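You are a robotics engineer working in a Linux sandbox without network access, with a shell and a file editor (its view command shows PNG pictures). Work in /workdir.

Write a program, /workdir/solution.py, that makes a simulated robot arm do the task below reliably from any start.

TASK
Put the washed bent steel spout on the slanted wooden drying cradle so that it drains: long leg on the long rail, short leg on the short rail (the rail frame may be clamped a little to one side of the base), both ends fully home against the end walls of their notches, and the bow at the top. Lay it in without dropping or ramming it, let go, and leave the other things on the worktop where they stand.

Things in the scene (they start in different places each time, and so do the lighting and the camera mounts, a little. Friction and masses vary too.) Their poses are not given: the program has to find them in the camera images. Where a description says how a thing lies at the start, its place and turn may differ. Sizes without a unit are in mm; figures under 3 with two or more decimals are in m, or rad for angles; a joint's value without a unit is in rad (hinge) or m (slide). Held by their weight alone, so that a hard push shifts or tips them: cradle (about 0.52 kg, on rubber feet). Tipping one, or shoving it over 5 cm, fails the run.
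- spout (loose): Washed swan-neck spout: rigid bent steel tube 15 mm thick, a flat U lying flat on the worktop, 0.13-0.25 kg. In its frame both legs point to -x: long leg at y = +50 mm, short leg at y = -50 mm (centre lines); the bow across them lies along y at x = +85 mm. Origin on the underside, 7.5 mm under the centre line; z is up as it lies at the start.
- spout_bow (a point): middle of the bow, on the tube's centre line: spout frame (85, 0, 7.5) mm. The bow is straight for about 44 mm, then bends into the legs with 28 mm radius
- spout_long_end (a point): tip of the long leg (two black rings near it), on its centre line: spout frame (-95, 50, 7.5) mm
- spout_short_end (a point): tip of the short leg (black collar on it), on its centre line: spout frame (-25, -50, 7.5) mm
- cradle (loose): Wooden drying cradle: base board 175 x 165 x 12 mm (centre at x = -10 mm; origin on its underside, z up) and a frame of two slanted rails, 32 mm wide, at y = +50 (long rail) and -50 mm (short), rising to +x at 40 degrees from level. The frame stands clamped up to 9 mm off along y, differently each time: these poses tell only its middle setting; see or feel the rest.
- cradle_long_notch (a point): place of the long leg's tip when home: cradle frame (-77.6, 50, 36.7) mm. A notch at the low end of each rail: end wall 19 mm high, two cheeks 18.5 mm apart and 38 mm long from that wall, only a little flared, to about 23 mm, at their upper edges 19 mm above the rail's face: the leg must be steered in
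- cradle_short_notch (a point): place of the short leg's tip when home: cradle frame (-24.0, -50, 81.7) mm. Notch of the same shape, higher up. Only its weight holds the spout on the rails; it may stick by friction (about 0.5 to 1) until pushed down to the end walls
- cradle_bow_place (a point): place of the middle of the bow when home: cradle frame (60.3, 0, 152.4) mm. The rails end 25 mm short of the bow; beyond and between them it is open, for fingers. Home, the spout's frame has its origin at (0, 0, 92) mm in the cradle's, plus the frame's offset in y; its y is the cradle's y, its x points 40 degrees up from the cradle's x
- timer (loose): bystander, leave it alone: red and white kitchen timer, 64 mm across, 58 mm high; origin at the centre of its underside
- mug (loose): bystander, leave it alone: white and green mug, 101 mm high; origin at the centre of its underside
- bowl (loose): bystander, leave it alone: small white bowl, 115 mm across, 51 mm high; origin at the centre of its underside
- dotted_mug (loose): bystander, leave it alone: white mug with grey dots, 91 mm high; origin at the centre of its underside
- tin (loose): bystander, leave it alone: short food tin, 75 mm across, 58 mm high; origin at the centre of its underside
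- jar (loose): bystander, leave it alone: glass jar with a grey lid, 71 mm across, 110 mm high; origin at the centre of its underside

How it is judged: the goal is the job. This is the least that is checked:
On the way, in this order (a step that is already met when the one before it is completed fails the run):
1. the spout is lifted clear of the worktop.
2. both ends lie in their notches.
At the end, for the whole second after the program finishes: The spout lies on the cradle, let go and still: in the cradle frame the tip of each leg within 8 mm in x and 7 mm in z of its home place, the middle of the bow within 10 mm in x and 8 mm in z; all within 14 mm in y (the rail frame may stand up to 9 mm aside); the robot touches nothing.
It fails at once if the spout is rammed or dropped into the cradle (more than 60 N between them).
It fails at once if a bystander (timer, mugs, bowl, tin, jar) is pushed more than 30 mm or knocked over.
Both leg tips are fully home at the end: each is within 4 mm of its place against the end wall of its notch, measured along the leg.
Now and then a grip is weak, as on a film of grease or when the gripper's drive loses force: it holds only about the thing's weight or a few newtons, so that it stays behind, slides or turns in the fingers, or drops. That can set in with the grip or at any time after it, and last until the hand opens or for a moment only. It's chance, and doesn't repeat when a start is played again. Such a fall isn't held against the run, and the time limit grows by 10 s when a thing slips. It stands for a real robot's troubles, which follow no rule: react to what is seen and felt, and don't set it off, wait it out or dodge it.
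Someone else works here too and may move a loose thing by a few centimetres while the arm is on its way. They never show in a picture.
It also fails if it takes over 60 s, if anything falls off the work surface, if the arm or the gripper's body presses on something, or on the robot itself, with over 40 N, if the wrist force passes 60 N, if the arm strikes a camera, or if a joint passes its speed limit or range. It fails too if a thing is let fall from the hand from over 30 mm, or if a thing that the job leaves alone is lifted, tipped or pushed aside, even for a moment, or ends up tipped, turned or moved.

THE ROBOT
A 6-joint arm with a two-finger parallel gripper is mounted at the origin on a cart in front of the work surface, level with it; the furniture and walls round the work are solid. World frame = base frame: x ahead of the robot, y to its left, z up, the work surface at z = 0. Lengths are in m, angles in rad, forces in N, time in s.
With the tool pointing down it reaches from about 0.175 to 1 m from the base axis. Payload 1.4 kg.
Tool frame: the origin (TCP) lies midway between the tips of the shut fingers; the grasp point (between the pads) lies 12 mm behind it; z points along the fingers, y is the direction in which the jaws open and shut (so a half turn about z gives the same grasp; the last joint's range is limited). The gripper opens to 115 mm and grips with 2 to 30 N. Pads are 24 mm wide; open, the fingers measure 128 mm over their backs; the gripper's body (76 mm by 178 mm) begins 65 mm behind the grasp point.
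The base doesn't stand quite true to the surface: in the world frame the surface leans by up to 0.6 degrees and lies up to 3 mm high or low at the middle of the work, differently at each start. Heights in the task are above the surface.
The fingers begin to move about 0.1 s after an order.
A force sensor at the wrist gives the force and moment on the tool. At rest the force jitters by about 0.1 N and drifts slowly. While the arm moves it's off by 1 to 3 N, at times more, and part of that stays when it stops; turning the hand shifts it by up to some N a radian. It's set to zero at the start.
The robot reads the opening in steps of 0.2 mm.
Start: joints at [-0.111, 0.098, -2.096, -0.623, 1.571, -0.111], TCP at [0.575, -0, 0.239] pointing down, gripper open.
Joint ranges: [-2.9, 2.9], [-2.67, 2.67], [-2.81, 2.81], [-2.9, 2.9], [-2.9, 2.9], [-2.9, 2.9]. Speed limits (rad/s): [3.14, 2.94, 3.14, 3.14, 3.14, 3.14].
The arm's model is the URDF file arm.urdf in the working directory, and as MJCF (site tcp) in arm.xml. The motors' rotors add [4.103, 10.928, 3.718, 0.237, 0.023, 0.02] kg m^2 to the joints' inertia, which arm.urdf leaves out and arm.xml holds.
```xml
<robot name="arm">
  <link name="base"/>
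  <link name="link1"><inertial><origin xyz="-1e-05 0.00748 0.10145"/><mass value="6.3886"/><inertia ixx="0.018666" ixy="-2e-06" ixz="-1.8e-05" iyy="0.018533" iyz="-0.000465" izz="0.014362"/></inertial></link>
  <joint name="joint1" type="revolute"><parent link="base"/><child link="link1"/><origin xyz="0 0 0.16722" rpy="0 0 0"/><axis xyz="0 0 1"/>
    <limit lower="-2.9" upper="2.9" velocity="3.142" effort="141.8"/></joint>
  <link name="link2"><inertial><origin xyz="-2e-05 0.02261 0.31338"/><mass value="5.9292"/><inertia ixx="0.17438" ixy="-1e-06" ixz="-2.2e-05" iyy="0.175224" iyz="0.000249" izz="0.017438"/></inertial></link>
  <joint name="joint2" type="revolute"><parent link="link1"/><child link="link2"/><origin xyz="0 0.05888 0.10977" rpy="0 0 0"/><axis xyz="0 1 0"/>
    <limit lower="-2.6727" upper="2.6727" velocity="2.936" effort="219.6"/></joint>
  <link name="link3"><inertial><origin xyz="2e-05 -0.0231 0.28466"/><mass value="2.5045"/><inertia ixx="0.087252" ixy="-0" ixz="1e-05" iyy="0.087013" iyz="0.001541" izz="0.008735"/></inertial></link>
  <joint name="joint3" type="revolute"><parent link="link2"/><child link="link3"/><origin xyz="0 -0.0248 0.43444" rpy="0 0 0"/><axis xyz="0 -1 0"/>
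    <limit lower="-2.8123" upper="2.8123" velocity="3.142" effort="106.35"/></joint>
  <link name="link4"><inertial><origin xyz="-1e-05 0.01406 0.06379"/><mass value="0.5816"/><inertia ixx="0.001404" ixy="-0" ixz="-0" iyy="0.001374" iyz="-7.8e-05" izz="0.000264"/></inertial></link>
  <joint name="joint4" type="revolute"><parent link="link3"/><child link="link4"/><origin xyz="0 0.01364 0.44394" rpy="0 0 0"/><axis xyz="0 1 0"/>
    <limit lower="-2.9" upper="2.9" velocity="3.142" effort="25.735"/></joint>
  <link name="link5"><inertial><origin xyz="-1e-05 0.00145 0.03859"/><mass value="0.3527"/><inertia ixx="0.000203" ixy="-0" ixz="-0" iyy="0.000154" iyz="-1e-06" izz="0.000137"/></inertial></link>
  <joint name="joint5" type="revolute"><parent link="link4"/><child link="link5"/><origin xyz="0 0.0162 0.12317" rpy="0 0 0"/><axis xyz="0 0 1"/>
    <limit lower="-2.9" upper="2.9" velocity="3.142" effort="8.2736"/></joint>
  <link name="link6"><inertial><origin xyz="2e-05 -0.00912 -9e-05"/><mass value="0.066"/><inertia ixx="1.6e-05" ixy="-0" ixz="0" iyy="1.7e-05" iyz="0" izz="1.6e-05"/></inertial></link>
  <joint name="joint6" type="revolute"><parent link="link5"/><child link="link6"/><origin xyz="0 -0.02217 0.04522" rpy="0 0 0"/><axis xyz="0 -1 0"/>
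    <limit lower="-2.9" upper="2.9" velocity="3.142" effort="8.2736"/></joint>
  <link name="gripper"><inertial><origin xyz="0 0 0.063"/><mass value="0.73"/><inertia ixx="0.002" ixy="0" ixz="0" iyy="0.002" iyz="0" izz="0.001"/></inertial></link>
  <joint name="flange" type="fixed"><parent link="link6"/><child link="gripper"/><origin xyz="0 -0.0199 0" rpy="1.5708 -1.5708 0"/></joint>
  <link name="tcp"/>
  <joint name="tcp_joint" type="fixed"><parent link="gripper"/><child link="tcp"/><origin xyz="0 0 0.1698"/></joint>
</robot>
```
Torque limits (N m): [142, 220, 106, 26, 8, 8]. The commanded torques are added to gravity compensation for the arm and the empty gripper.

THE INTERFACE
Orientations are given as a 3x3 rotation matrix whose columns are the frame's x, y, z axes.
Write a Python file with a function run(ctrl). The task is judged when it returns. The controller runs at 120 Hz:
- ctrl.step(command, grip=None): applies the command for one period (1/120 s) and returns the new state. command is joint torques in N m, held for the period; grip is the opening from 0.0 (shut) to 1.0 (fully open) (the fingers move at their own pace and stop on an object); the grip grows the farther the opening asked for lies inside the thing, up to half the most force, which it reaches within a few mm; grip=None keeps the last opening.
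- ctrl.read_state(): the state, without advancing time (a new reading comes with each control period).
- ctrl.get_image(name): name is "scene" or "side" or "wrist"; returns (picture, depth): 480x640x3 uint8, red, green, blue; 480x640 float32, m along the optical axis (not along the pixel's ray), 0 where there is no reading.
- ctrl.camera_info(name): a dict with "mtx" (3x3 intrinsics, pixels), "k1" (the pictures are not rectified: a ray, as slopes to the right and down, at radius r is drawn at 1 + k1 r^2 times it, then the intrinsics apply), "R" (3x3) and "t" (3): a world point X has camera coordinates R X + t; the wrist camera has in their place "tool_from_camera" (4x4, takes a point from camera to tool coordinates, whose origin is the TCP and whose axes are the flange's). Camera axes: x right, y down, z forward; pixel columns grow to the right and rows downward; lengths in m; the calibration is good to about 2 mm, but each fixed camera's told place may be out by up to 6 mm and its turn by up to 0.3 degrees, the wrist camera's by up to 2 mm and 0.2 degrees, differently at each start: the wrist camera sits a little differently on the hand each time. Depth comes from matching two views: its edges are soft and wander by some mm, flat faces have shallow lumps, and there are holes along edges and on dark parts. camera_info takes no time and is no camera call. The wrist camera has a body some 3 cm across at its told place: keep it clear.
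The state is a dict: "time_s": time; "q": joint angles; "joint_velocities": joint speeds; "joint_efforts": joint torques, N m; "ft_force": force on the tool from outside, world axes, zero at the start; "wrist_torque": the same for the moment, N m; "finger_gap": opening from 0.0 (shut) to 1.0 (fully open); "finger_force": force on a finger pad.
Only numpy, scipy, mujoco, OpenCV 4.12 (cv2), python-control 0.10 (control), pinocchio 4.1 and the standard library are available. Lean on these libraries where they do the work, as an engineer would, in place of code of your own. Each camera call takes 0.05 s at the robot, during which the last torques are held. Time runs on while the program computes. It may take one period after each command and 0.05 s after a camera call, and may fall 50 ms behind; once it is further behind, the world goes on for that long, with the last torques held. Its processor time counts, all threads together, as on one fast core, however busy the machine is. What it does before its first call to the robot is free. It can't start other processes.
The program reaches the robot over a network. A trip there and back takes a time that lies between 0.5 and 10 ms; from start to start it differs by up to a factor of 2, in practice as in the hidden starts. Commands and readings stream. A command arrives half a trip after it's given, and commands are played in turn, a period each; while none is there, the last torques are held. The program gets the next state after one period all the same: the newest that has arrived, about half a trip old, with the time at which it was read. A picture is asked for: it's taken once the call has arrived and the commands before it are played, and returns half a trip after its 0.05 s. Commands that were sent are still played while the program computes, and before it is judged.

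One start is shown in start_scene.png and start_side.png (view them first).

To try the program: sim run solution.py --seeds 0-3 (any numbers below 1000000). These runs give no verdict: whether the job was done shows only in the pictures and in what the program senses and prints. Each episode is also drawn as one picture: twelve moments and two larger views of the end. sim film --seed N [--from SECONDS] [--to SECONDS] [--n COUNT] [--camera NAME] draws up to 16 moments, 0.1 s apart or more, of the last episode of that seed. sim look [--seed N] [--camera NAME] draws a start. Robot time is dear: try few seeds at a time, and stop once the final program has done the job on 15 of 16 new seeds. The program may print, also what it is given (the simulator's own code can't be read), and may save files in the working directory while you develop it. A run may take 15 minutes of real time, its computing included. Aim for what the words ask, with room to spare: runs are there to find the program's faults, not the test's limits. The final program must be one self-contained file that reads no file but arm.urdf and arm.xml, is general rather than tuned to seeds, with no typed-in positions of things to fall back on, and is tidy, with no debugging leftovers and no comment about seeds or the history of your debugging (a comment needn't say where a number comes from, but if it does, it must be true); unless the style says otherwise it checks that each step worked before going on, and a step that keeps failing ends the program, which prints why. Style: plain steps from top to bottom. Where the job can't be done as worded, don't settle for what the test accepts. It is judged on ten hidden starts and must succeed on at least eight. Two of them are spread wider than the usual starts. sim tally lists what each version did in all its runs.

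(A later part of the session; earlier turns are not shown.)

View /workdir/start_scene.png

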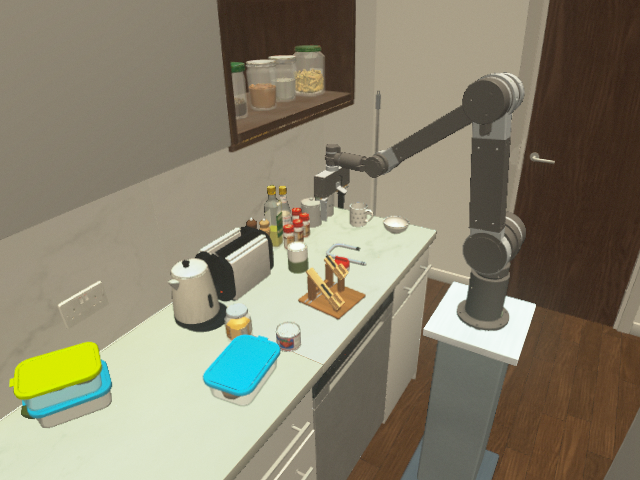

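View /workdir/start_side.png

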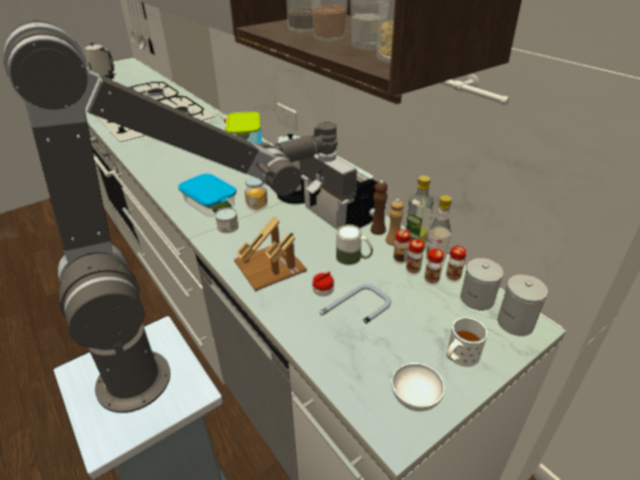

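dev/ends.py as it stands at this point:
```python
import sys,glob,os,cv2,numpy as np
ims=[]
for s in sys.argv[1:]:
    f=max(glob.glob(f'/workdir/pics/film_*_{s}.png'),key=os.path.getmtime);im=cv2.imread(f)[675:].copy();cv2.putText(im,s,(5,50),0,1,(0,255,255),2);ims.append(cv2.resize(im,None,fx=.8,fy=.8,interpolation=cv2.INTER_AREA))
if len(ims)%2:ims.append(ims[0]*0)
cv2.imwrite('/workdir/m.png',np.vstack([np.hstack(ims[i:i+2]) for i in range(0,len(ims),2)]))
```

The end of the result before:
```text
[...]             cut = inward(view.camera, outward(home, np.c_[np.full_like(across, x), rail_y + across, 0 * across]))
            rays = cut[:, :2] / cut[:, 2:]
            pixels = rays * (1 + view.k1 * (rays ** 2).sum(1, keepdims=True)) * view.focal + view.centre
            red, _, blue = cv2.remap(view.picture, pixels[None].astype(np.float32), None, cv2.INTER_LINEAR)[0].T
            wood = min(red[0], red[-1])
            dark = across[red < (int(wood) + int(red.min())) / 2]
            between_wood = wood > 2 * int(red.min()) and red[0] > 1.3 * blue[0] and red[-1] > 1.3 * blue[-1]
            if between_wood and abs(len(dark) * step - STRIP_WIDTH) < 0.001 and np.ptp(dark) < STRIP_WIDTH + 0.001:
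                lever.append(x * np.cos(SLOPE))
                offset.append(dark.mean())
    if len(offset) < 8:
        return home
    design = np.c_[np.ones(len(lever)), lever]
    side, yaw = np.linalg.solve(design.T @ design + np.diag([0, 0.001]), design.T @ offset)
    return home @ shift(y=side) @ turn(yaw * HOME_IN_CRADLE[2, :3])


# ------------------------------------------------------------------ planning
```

```bash
cd /workdir; sim run solution.py --seeds 106-110 | grep -v drawn; python3 dev/ends.py 106 107 108 109 110
```

View /workdir/m.png

```text
seed 106: ran (34.64 s, 0.57 s of it while the program computed)
  peaks (forces smoothed over 0.04 s; joint_speed as a share of its limit): {'wrist_N': 8.47, 'joint_speed': 0.59}
  printed:
    15.6 s: the grip did not suit the cradle, so the spout was laid down for a new one
    Done: the tips are seen -1.3 and -0.9 mm from their places along the legs.
seed 107: ran (21.19 s, 0.19 s of it while the program computed)
  peaks (forces smoothed over 0.04 s; joint_speed as a share of its limit): {'wrist_N': 6.45, 'joint_speed': 0.6}
  printed:
    Done: the tips are seen 0.1 and -0.0 mm from their places along the legs.
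seed 108: ran (21.32 s, 0.26 s of it while the program computed)
  peaks (forces smoothed over 0.04 s; joint_speed as a share of its limit): {'wrist_N': 8.34, 'joint_speed': 0.58}; upsets: ['spout was moved 27 mm at 4.4 s']
  printed:
    Done: the tips are seen -1.0 and -1.1 mm from their places along the legs.
seed 109: ran (21.75 s, 0.27 s of it while the program computed)
  peaks (forces smoothed over 0.04 s; joint_speed as a share of its limit): {'wrist_N': 7.97, 'joint_speed': 0.57}
  printed:
    Done: the tips are seen -1.5 and -1.6 mm from their places along the legs.
seed 110: ran (22.19 s, 0.28 s of it while the program computed)
  peaks (forces smoothed over 0.04 s; joint_speed as a share of its limit): {'wrist_N': 8.15, 'joint_speed': 0.58}
  printed:
    Done: the tips are seen -1.4 and -1.2 mm from their places along the legs.
5 run
```

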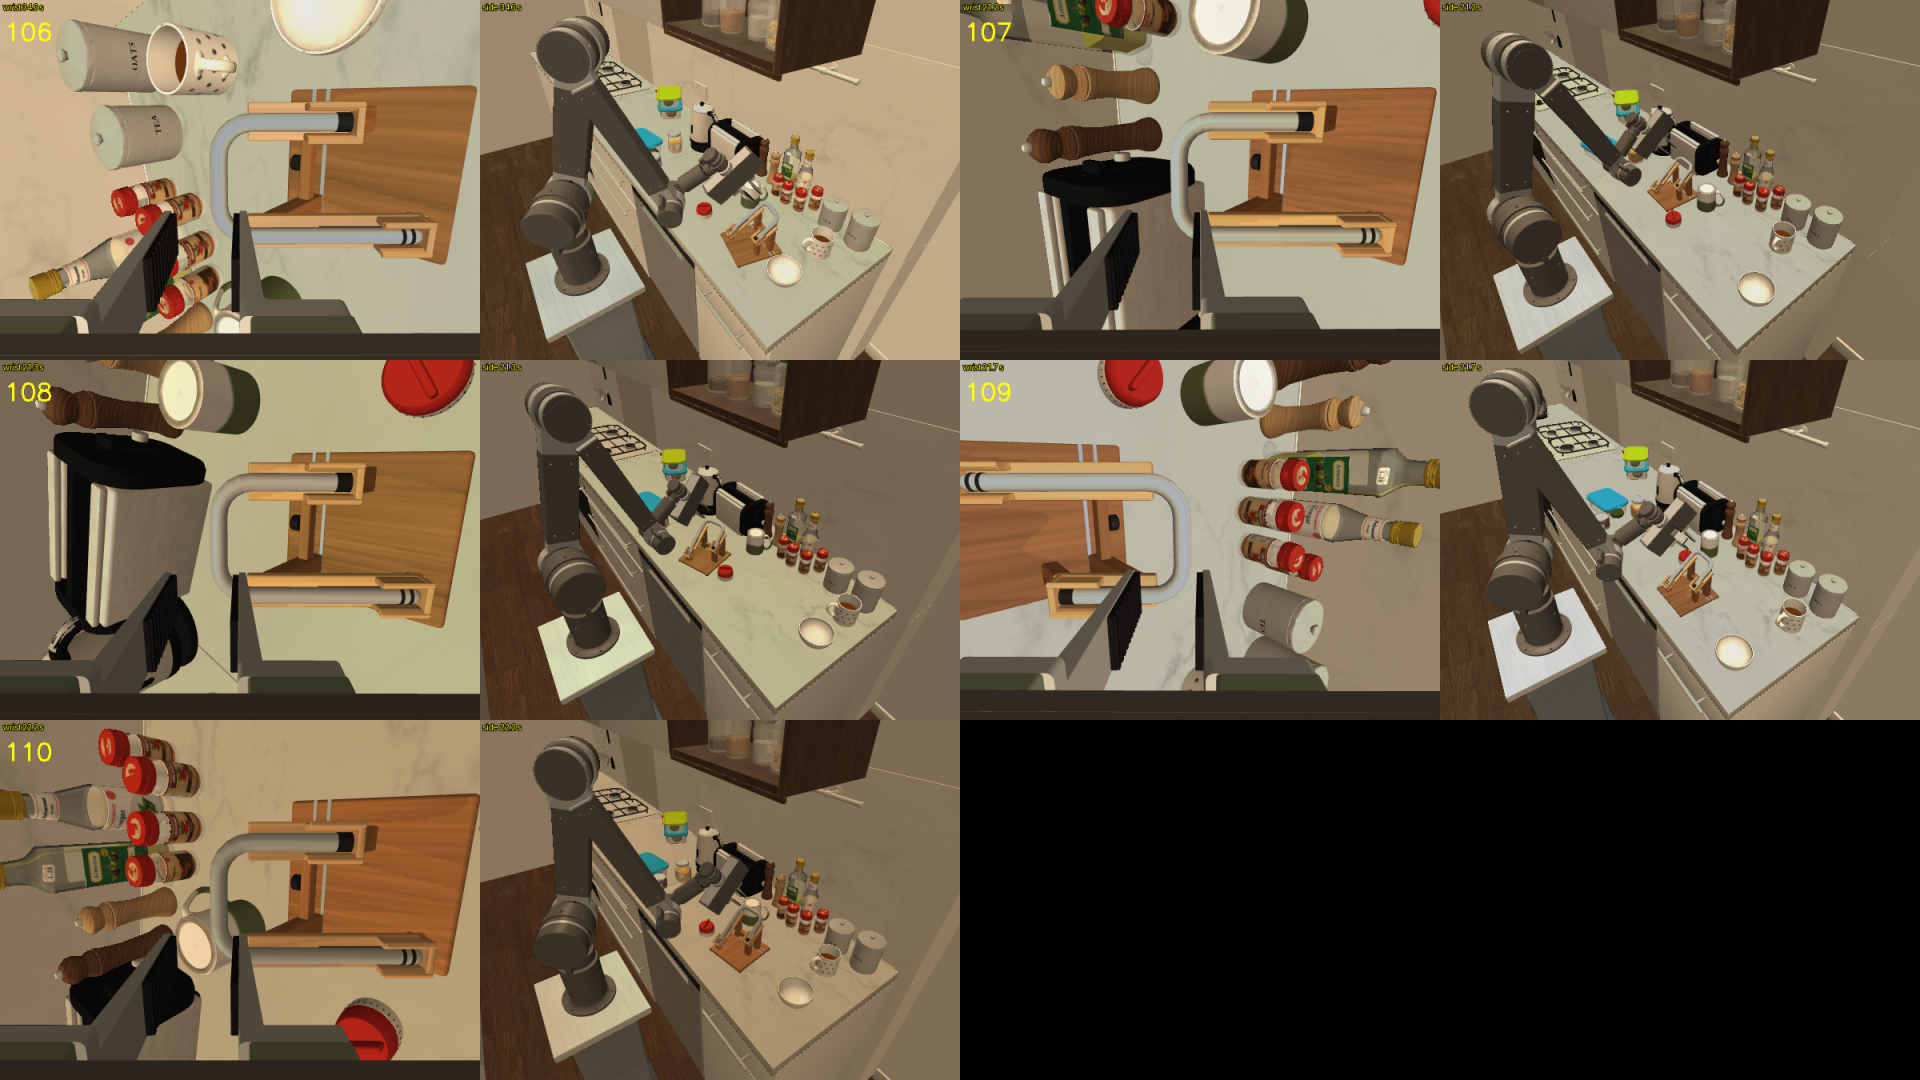

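```bash
cd /workdir; sim run solution.py --seeds 111-115 | grep -v drawn; python3 dev/ends.py 111 112 113 114 115; python3 - <<'E'
import glob,os,cv2,numpy as np
o=[]
for s in range(100,116):
    im=cv2.imread(max(glob.glob(f'/workdir/pics/film_*_{s}.png'),key=os.path.getmtime));a=im[:225,:300];b=im[450:675,900:]
    g=lambda x:cv2.cvtColor(x,cv2.COLOR_BGR2GRAY)[80:185,85:220]
    o.append(cv2.putText(cv2.resize(np.dstack([g(a),g(b),g(a)]),None,fx=3.4,fy=3.4,interpolation=cv2.INTER_CUBIC),str(s),(5,25),0,.8,(0,255,255),2))
cv2.imwrite('/workdir/m2.png',np.vstack([np.hstack(o[i:i+4]) for i in range(0,16,4)]))
E
sim tally
```

View /workdir/m.png

View /workdir/m2.png

```text
seed 111: ran (20.98 s, 0.18 s of it while the program computed)
  peaks (forces smoothed over 0.04 s; joint_speed as a share of its limit): {'wrist_N': 7.16, 'joint_speed': 0.58}
  printed:
    Done: the tips are seen 0.0 and 0.2 mm from their places along the legs.
seed 112: ran (21.35 s, 0.25 s of it while the program computed)
  peaks (forces smoothed over 0.04 s; joint_speed as a share of its limit): {'wrist_N': 8.58, 'joint_speed': 0.58}
  printed:
    Done: the tips are seen -0.8 and -0.5 mm from their places along the legs.
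seed 113: ran (22.48 s, 0.24 s of it while the program computed)
  peaks (forces smoothed over 0.04 s; joint_speed as a share of its limit): {'wrist_N': 6.66, 'joint_speed': 0.6}
  printed:
    Done: the tips are seen -0.3 and -0.9 mm from their places along the legs.
seed 114: ran (21.79 s, 0.21 s of it while the program computed)
  peaks (forces smoothed over 0.04 s; joint_speed as a share of its limit): {'wrist_N': 7.1, 'joint_speed': 0.6}
  printed:
    Done: the tips are seen -1.1 and -1.2 mm from their places along the legs.
seed 115: ran (20.95 s, 0.28 s of it while the program computed)
  peaks (forces smoothed over 0.04 s; joint_speed as a share of its limit): {'wrist_N': 5.85, 'joint_speed': 0.6}
  printed:
    Done: the tips are seen 0.2 and 0.4 mm from their places along the legs.
5 run
versions 1-6: 12 runs
version 7, dev/loosened_4.py: 1 runs, on seeds 4; peak wrist force 8 N, highest fall 46 mm, largest shift of a thing to be left alone 1 mm
version 8, dev/loosened_7.py: 1 runs, on seeds 7; peak wrist force 8 N, highest fall 17 mm, largest shift of a thing to be left alone 14 mm
version 9, dev/loosened_4.py: 1 runs, on seeds 4; peak wrist force 8 N, highest fall 0 mm, largest shift of a thing to be left alone 1 mm
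version 10, dev/loosened_4.py: 1 runs, on seeds 4; peak wrist force 7 N, highest fall 77 mm, largest shift of a thing to be left alone 10 mm
version 11, dev/loosened_7.py: 1 runs, on seeds 7; peak wrist force 46 N, highest fall 40 mm, largest shift of a thing to be left alone 1 mm
version 12, dev/loosened.py: 1 runs, on seeds 8; peak wrist force 9 N, highest fall 0 mm, largest shift of a thing to be left alone 1 mm
version 13, dev/loosened.py: 1 runs, on seeds 9; peak wrist force 7 N, highest fall 41 mm, largest shift of a thing to be left alone 1 mm
version 14, dev/loosened.py: 1 runs, on seeds 10; peak wrist force 6 N, highest fall 669 mm, largest shift of a thing to be left alone 1 mm
version 15, dev/loosened.py: 1 runs, on seeds 9; peak wrist force 9 N, highest fall 0 mm, largest shift of a thing to be left alone 1 mm
version 16, dev/loosened.py: 1 runs, on seeds 10; peak wrist force 34 N, highest fall 7 mm, largest shift of a thing to be left alone 1 mm
version 17, dev/loosened.py: 1 runs, on seeds 6; peak wrist force 48 N, highest fall 8 mm, largest shift of a thing to be left alone 1 mm
version 18, solution.py as it stands: 16 runs, on seeds 100-115; peak wrist force 9 N, highest fall 1 mm, largest shift of a thing to be left alone 1 mm
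```

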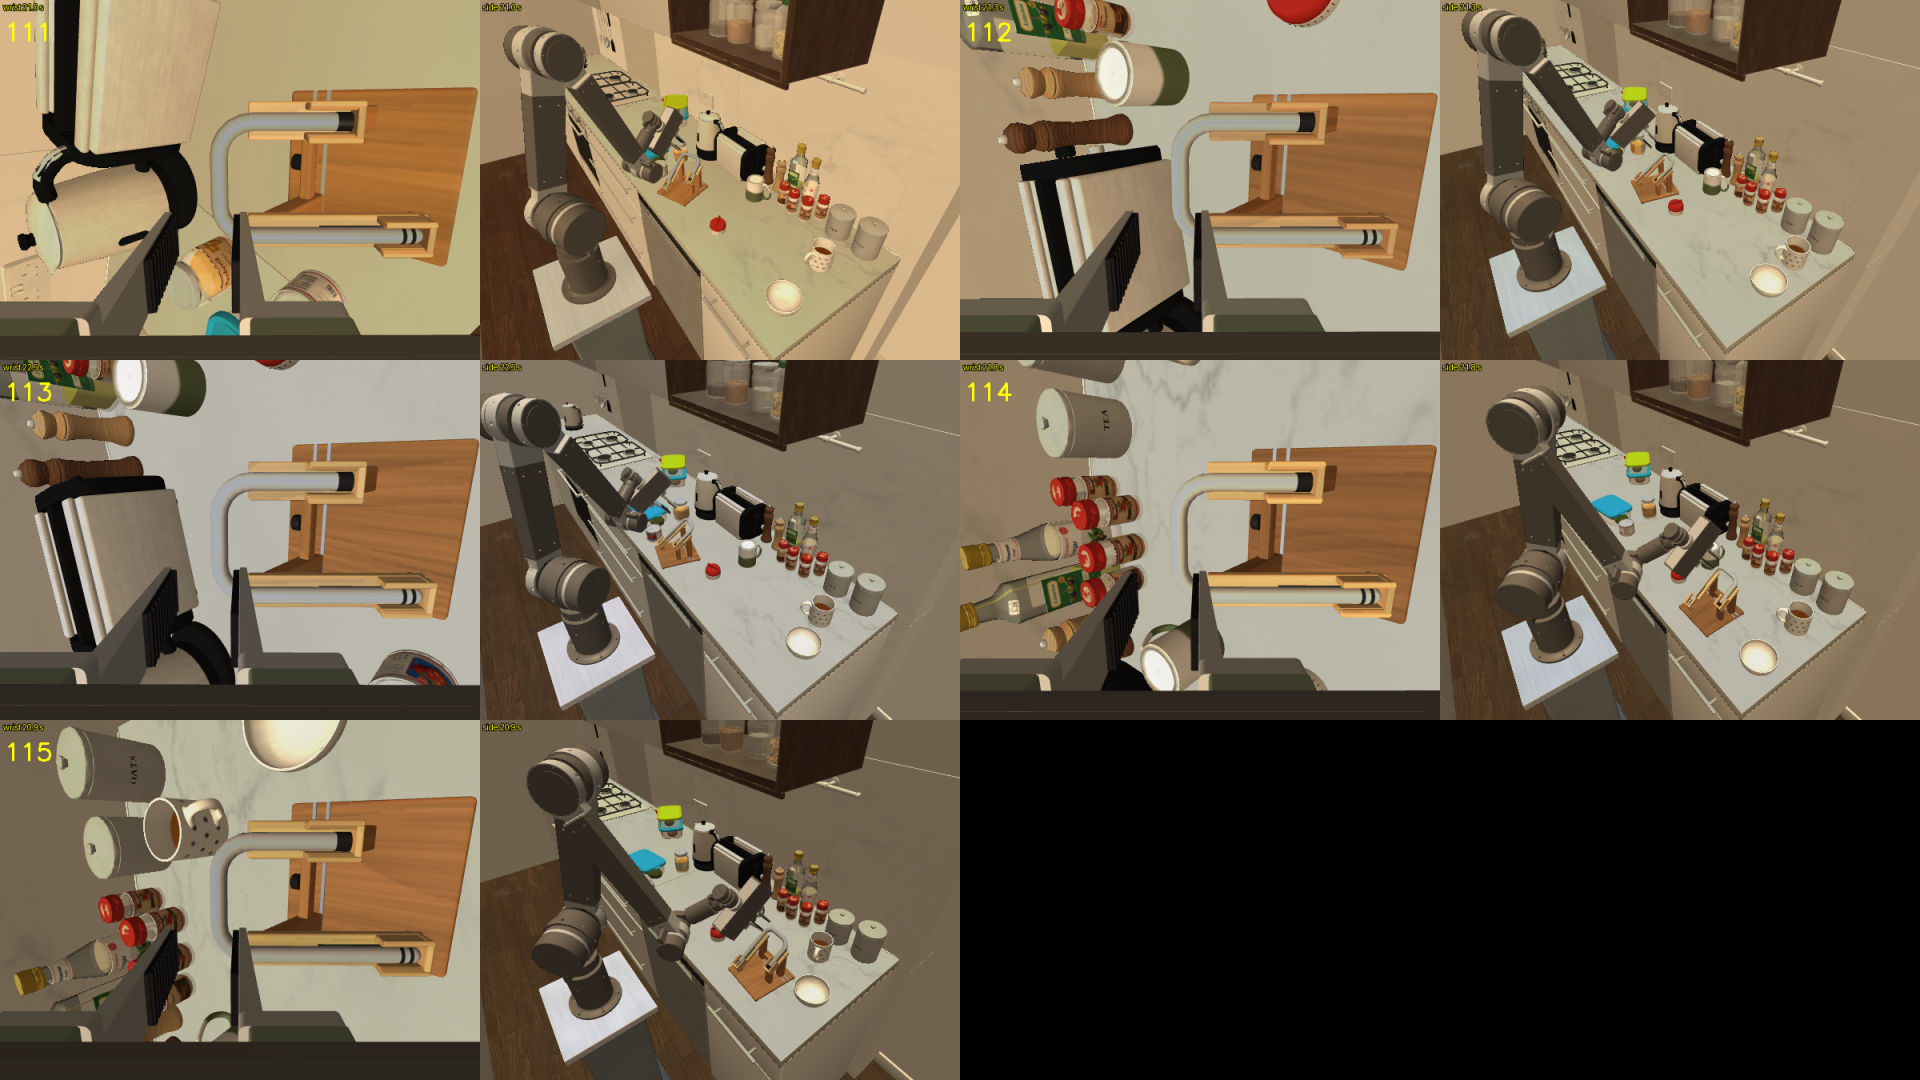

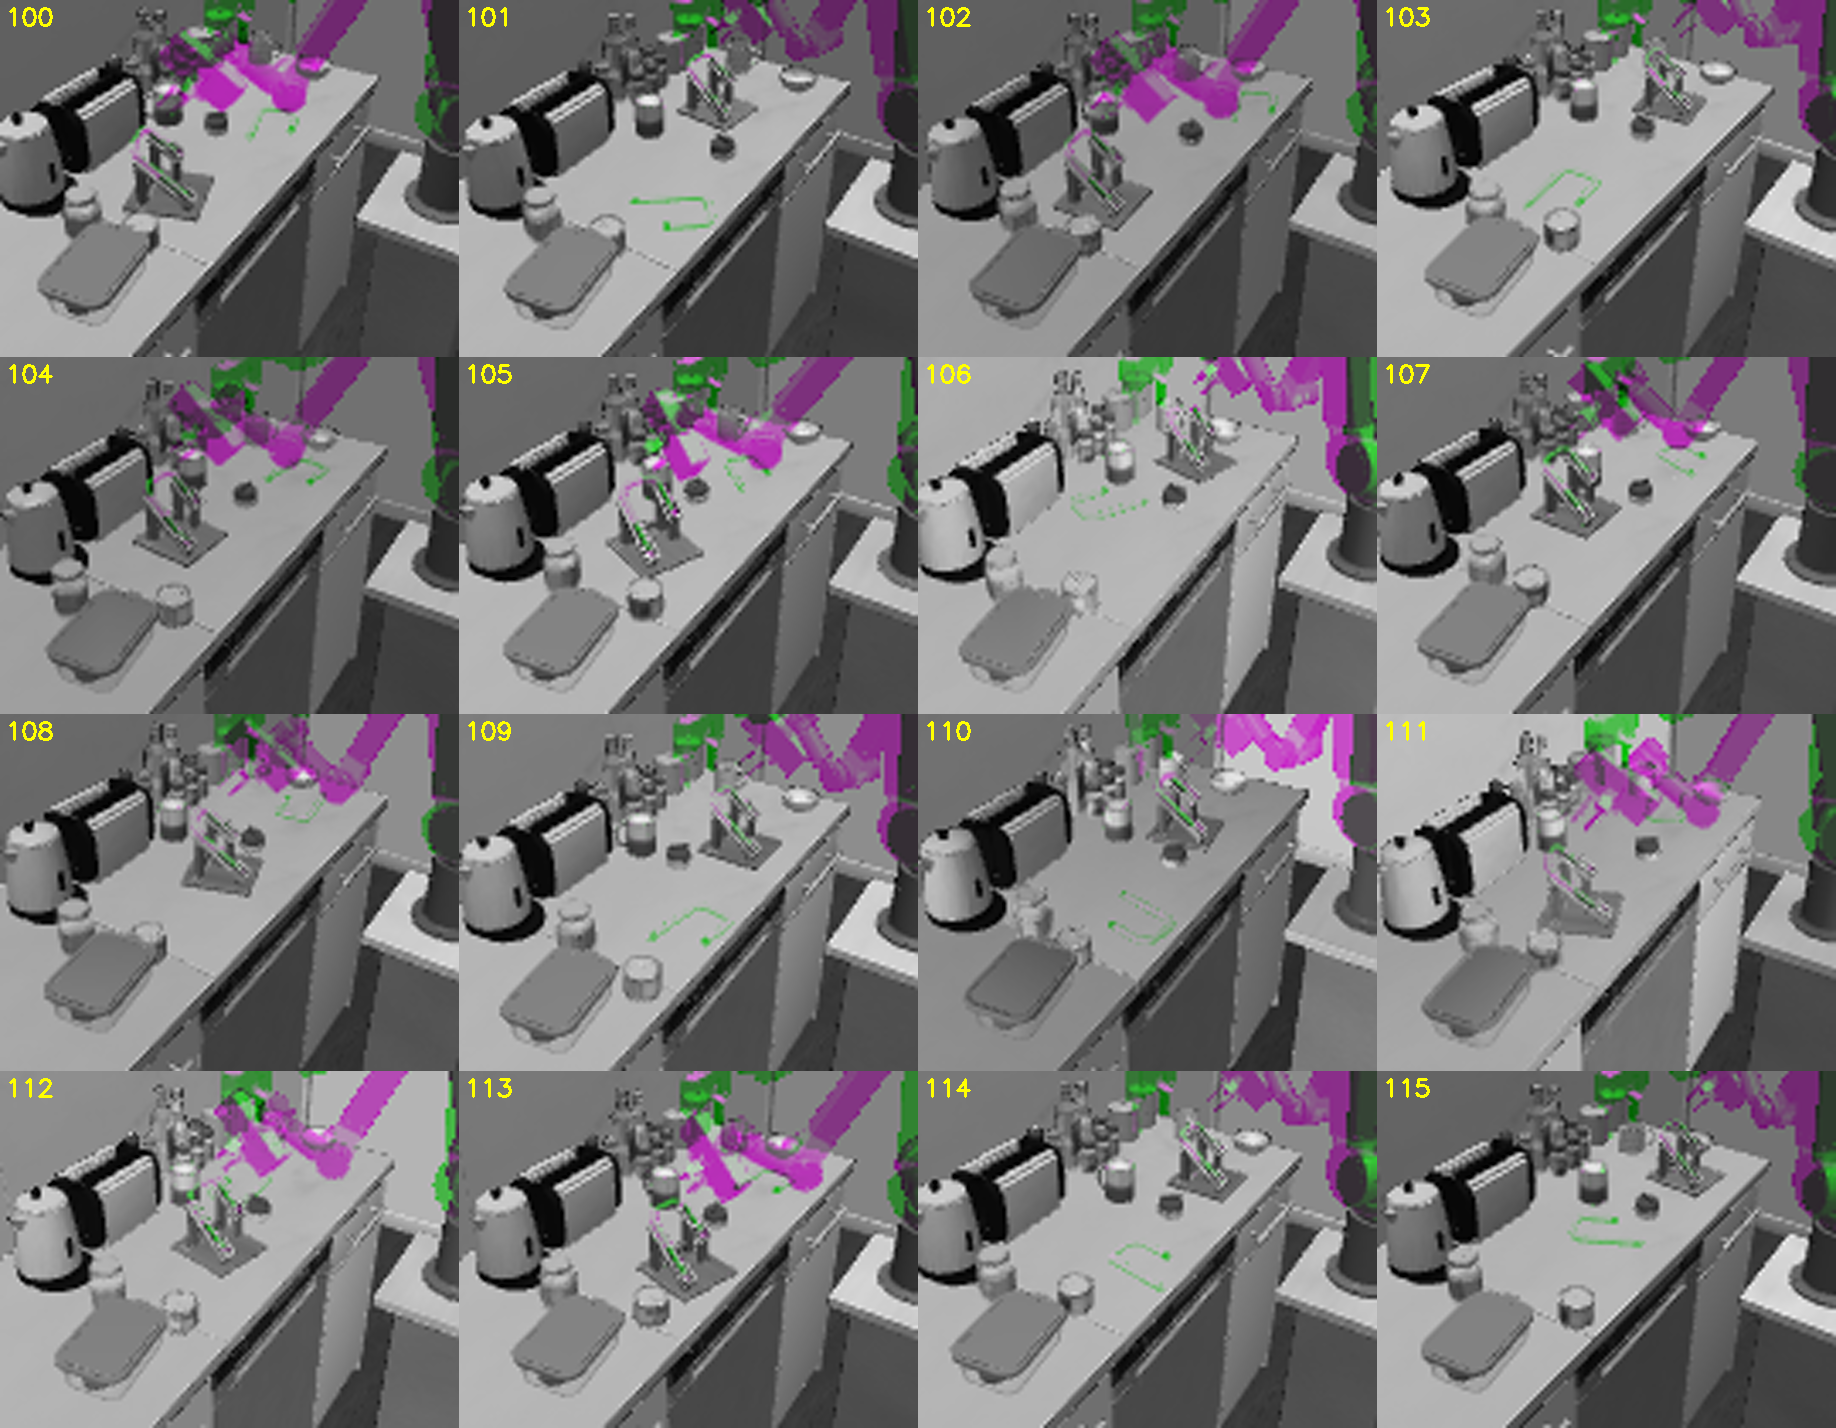

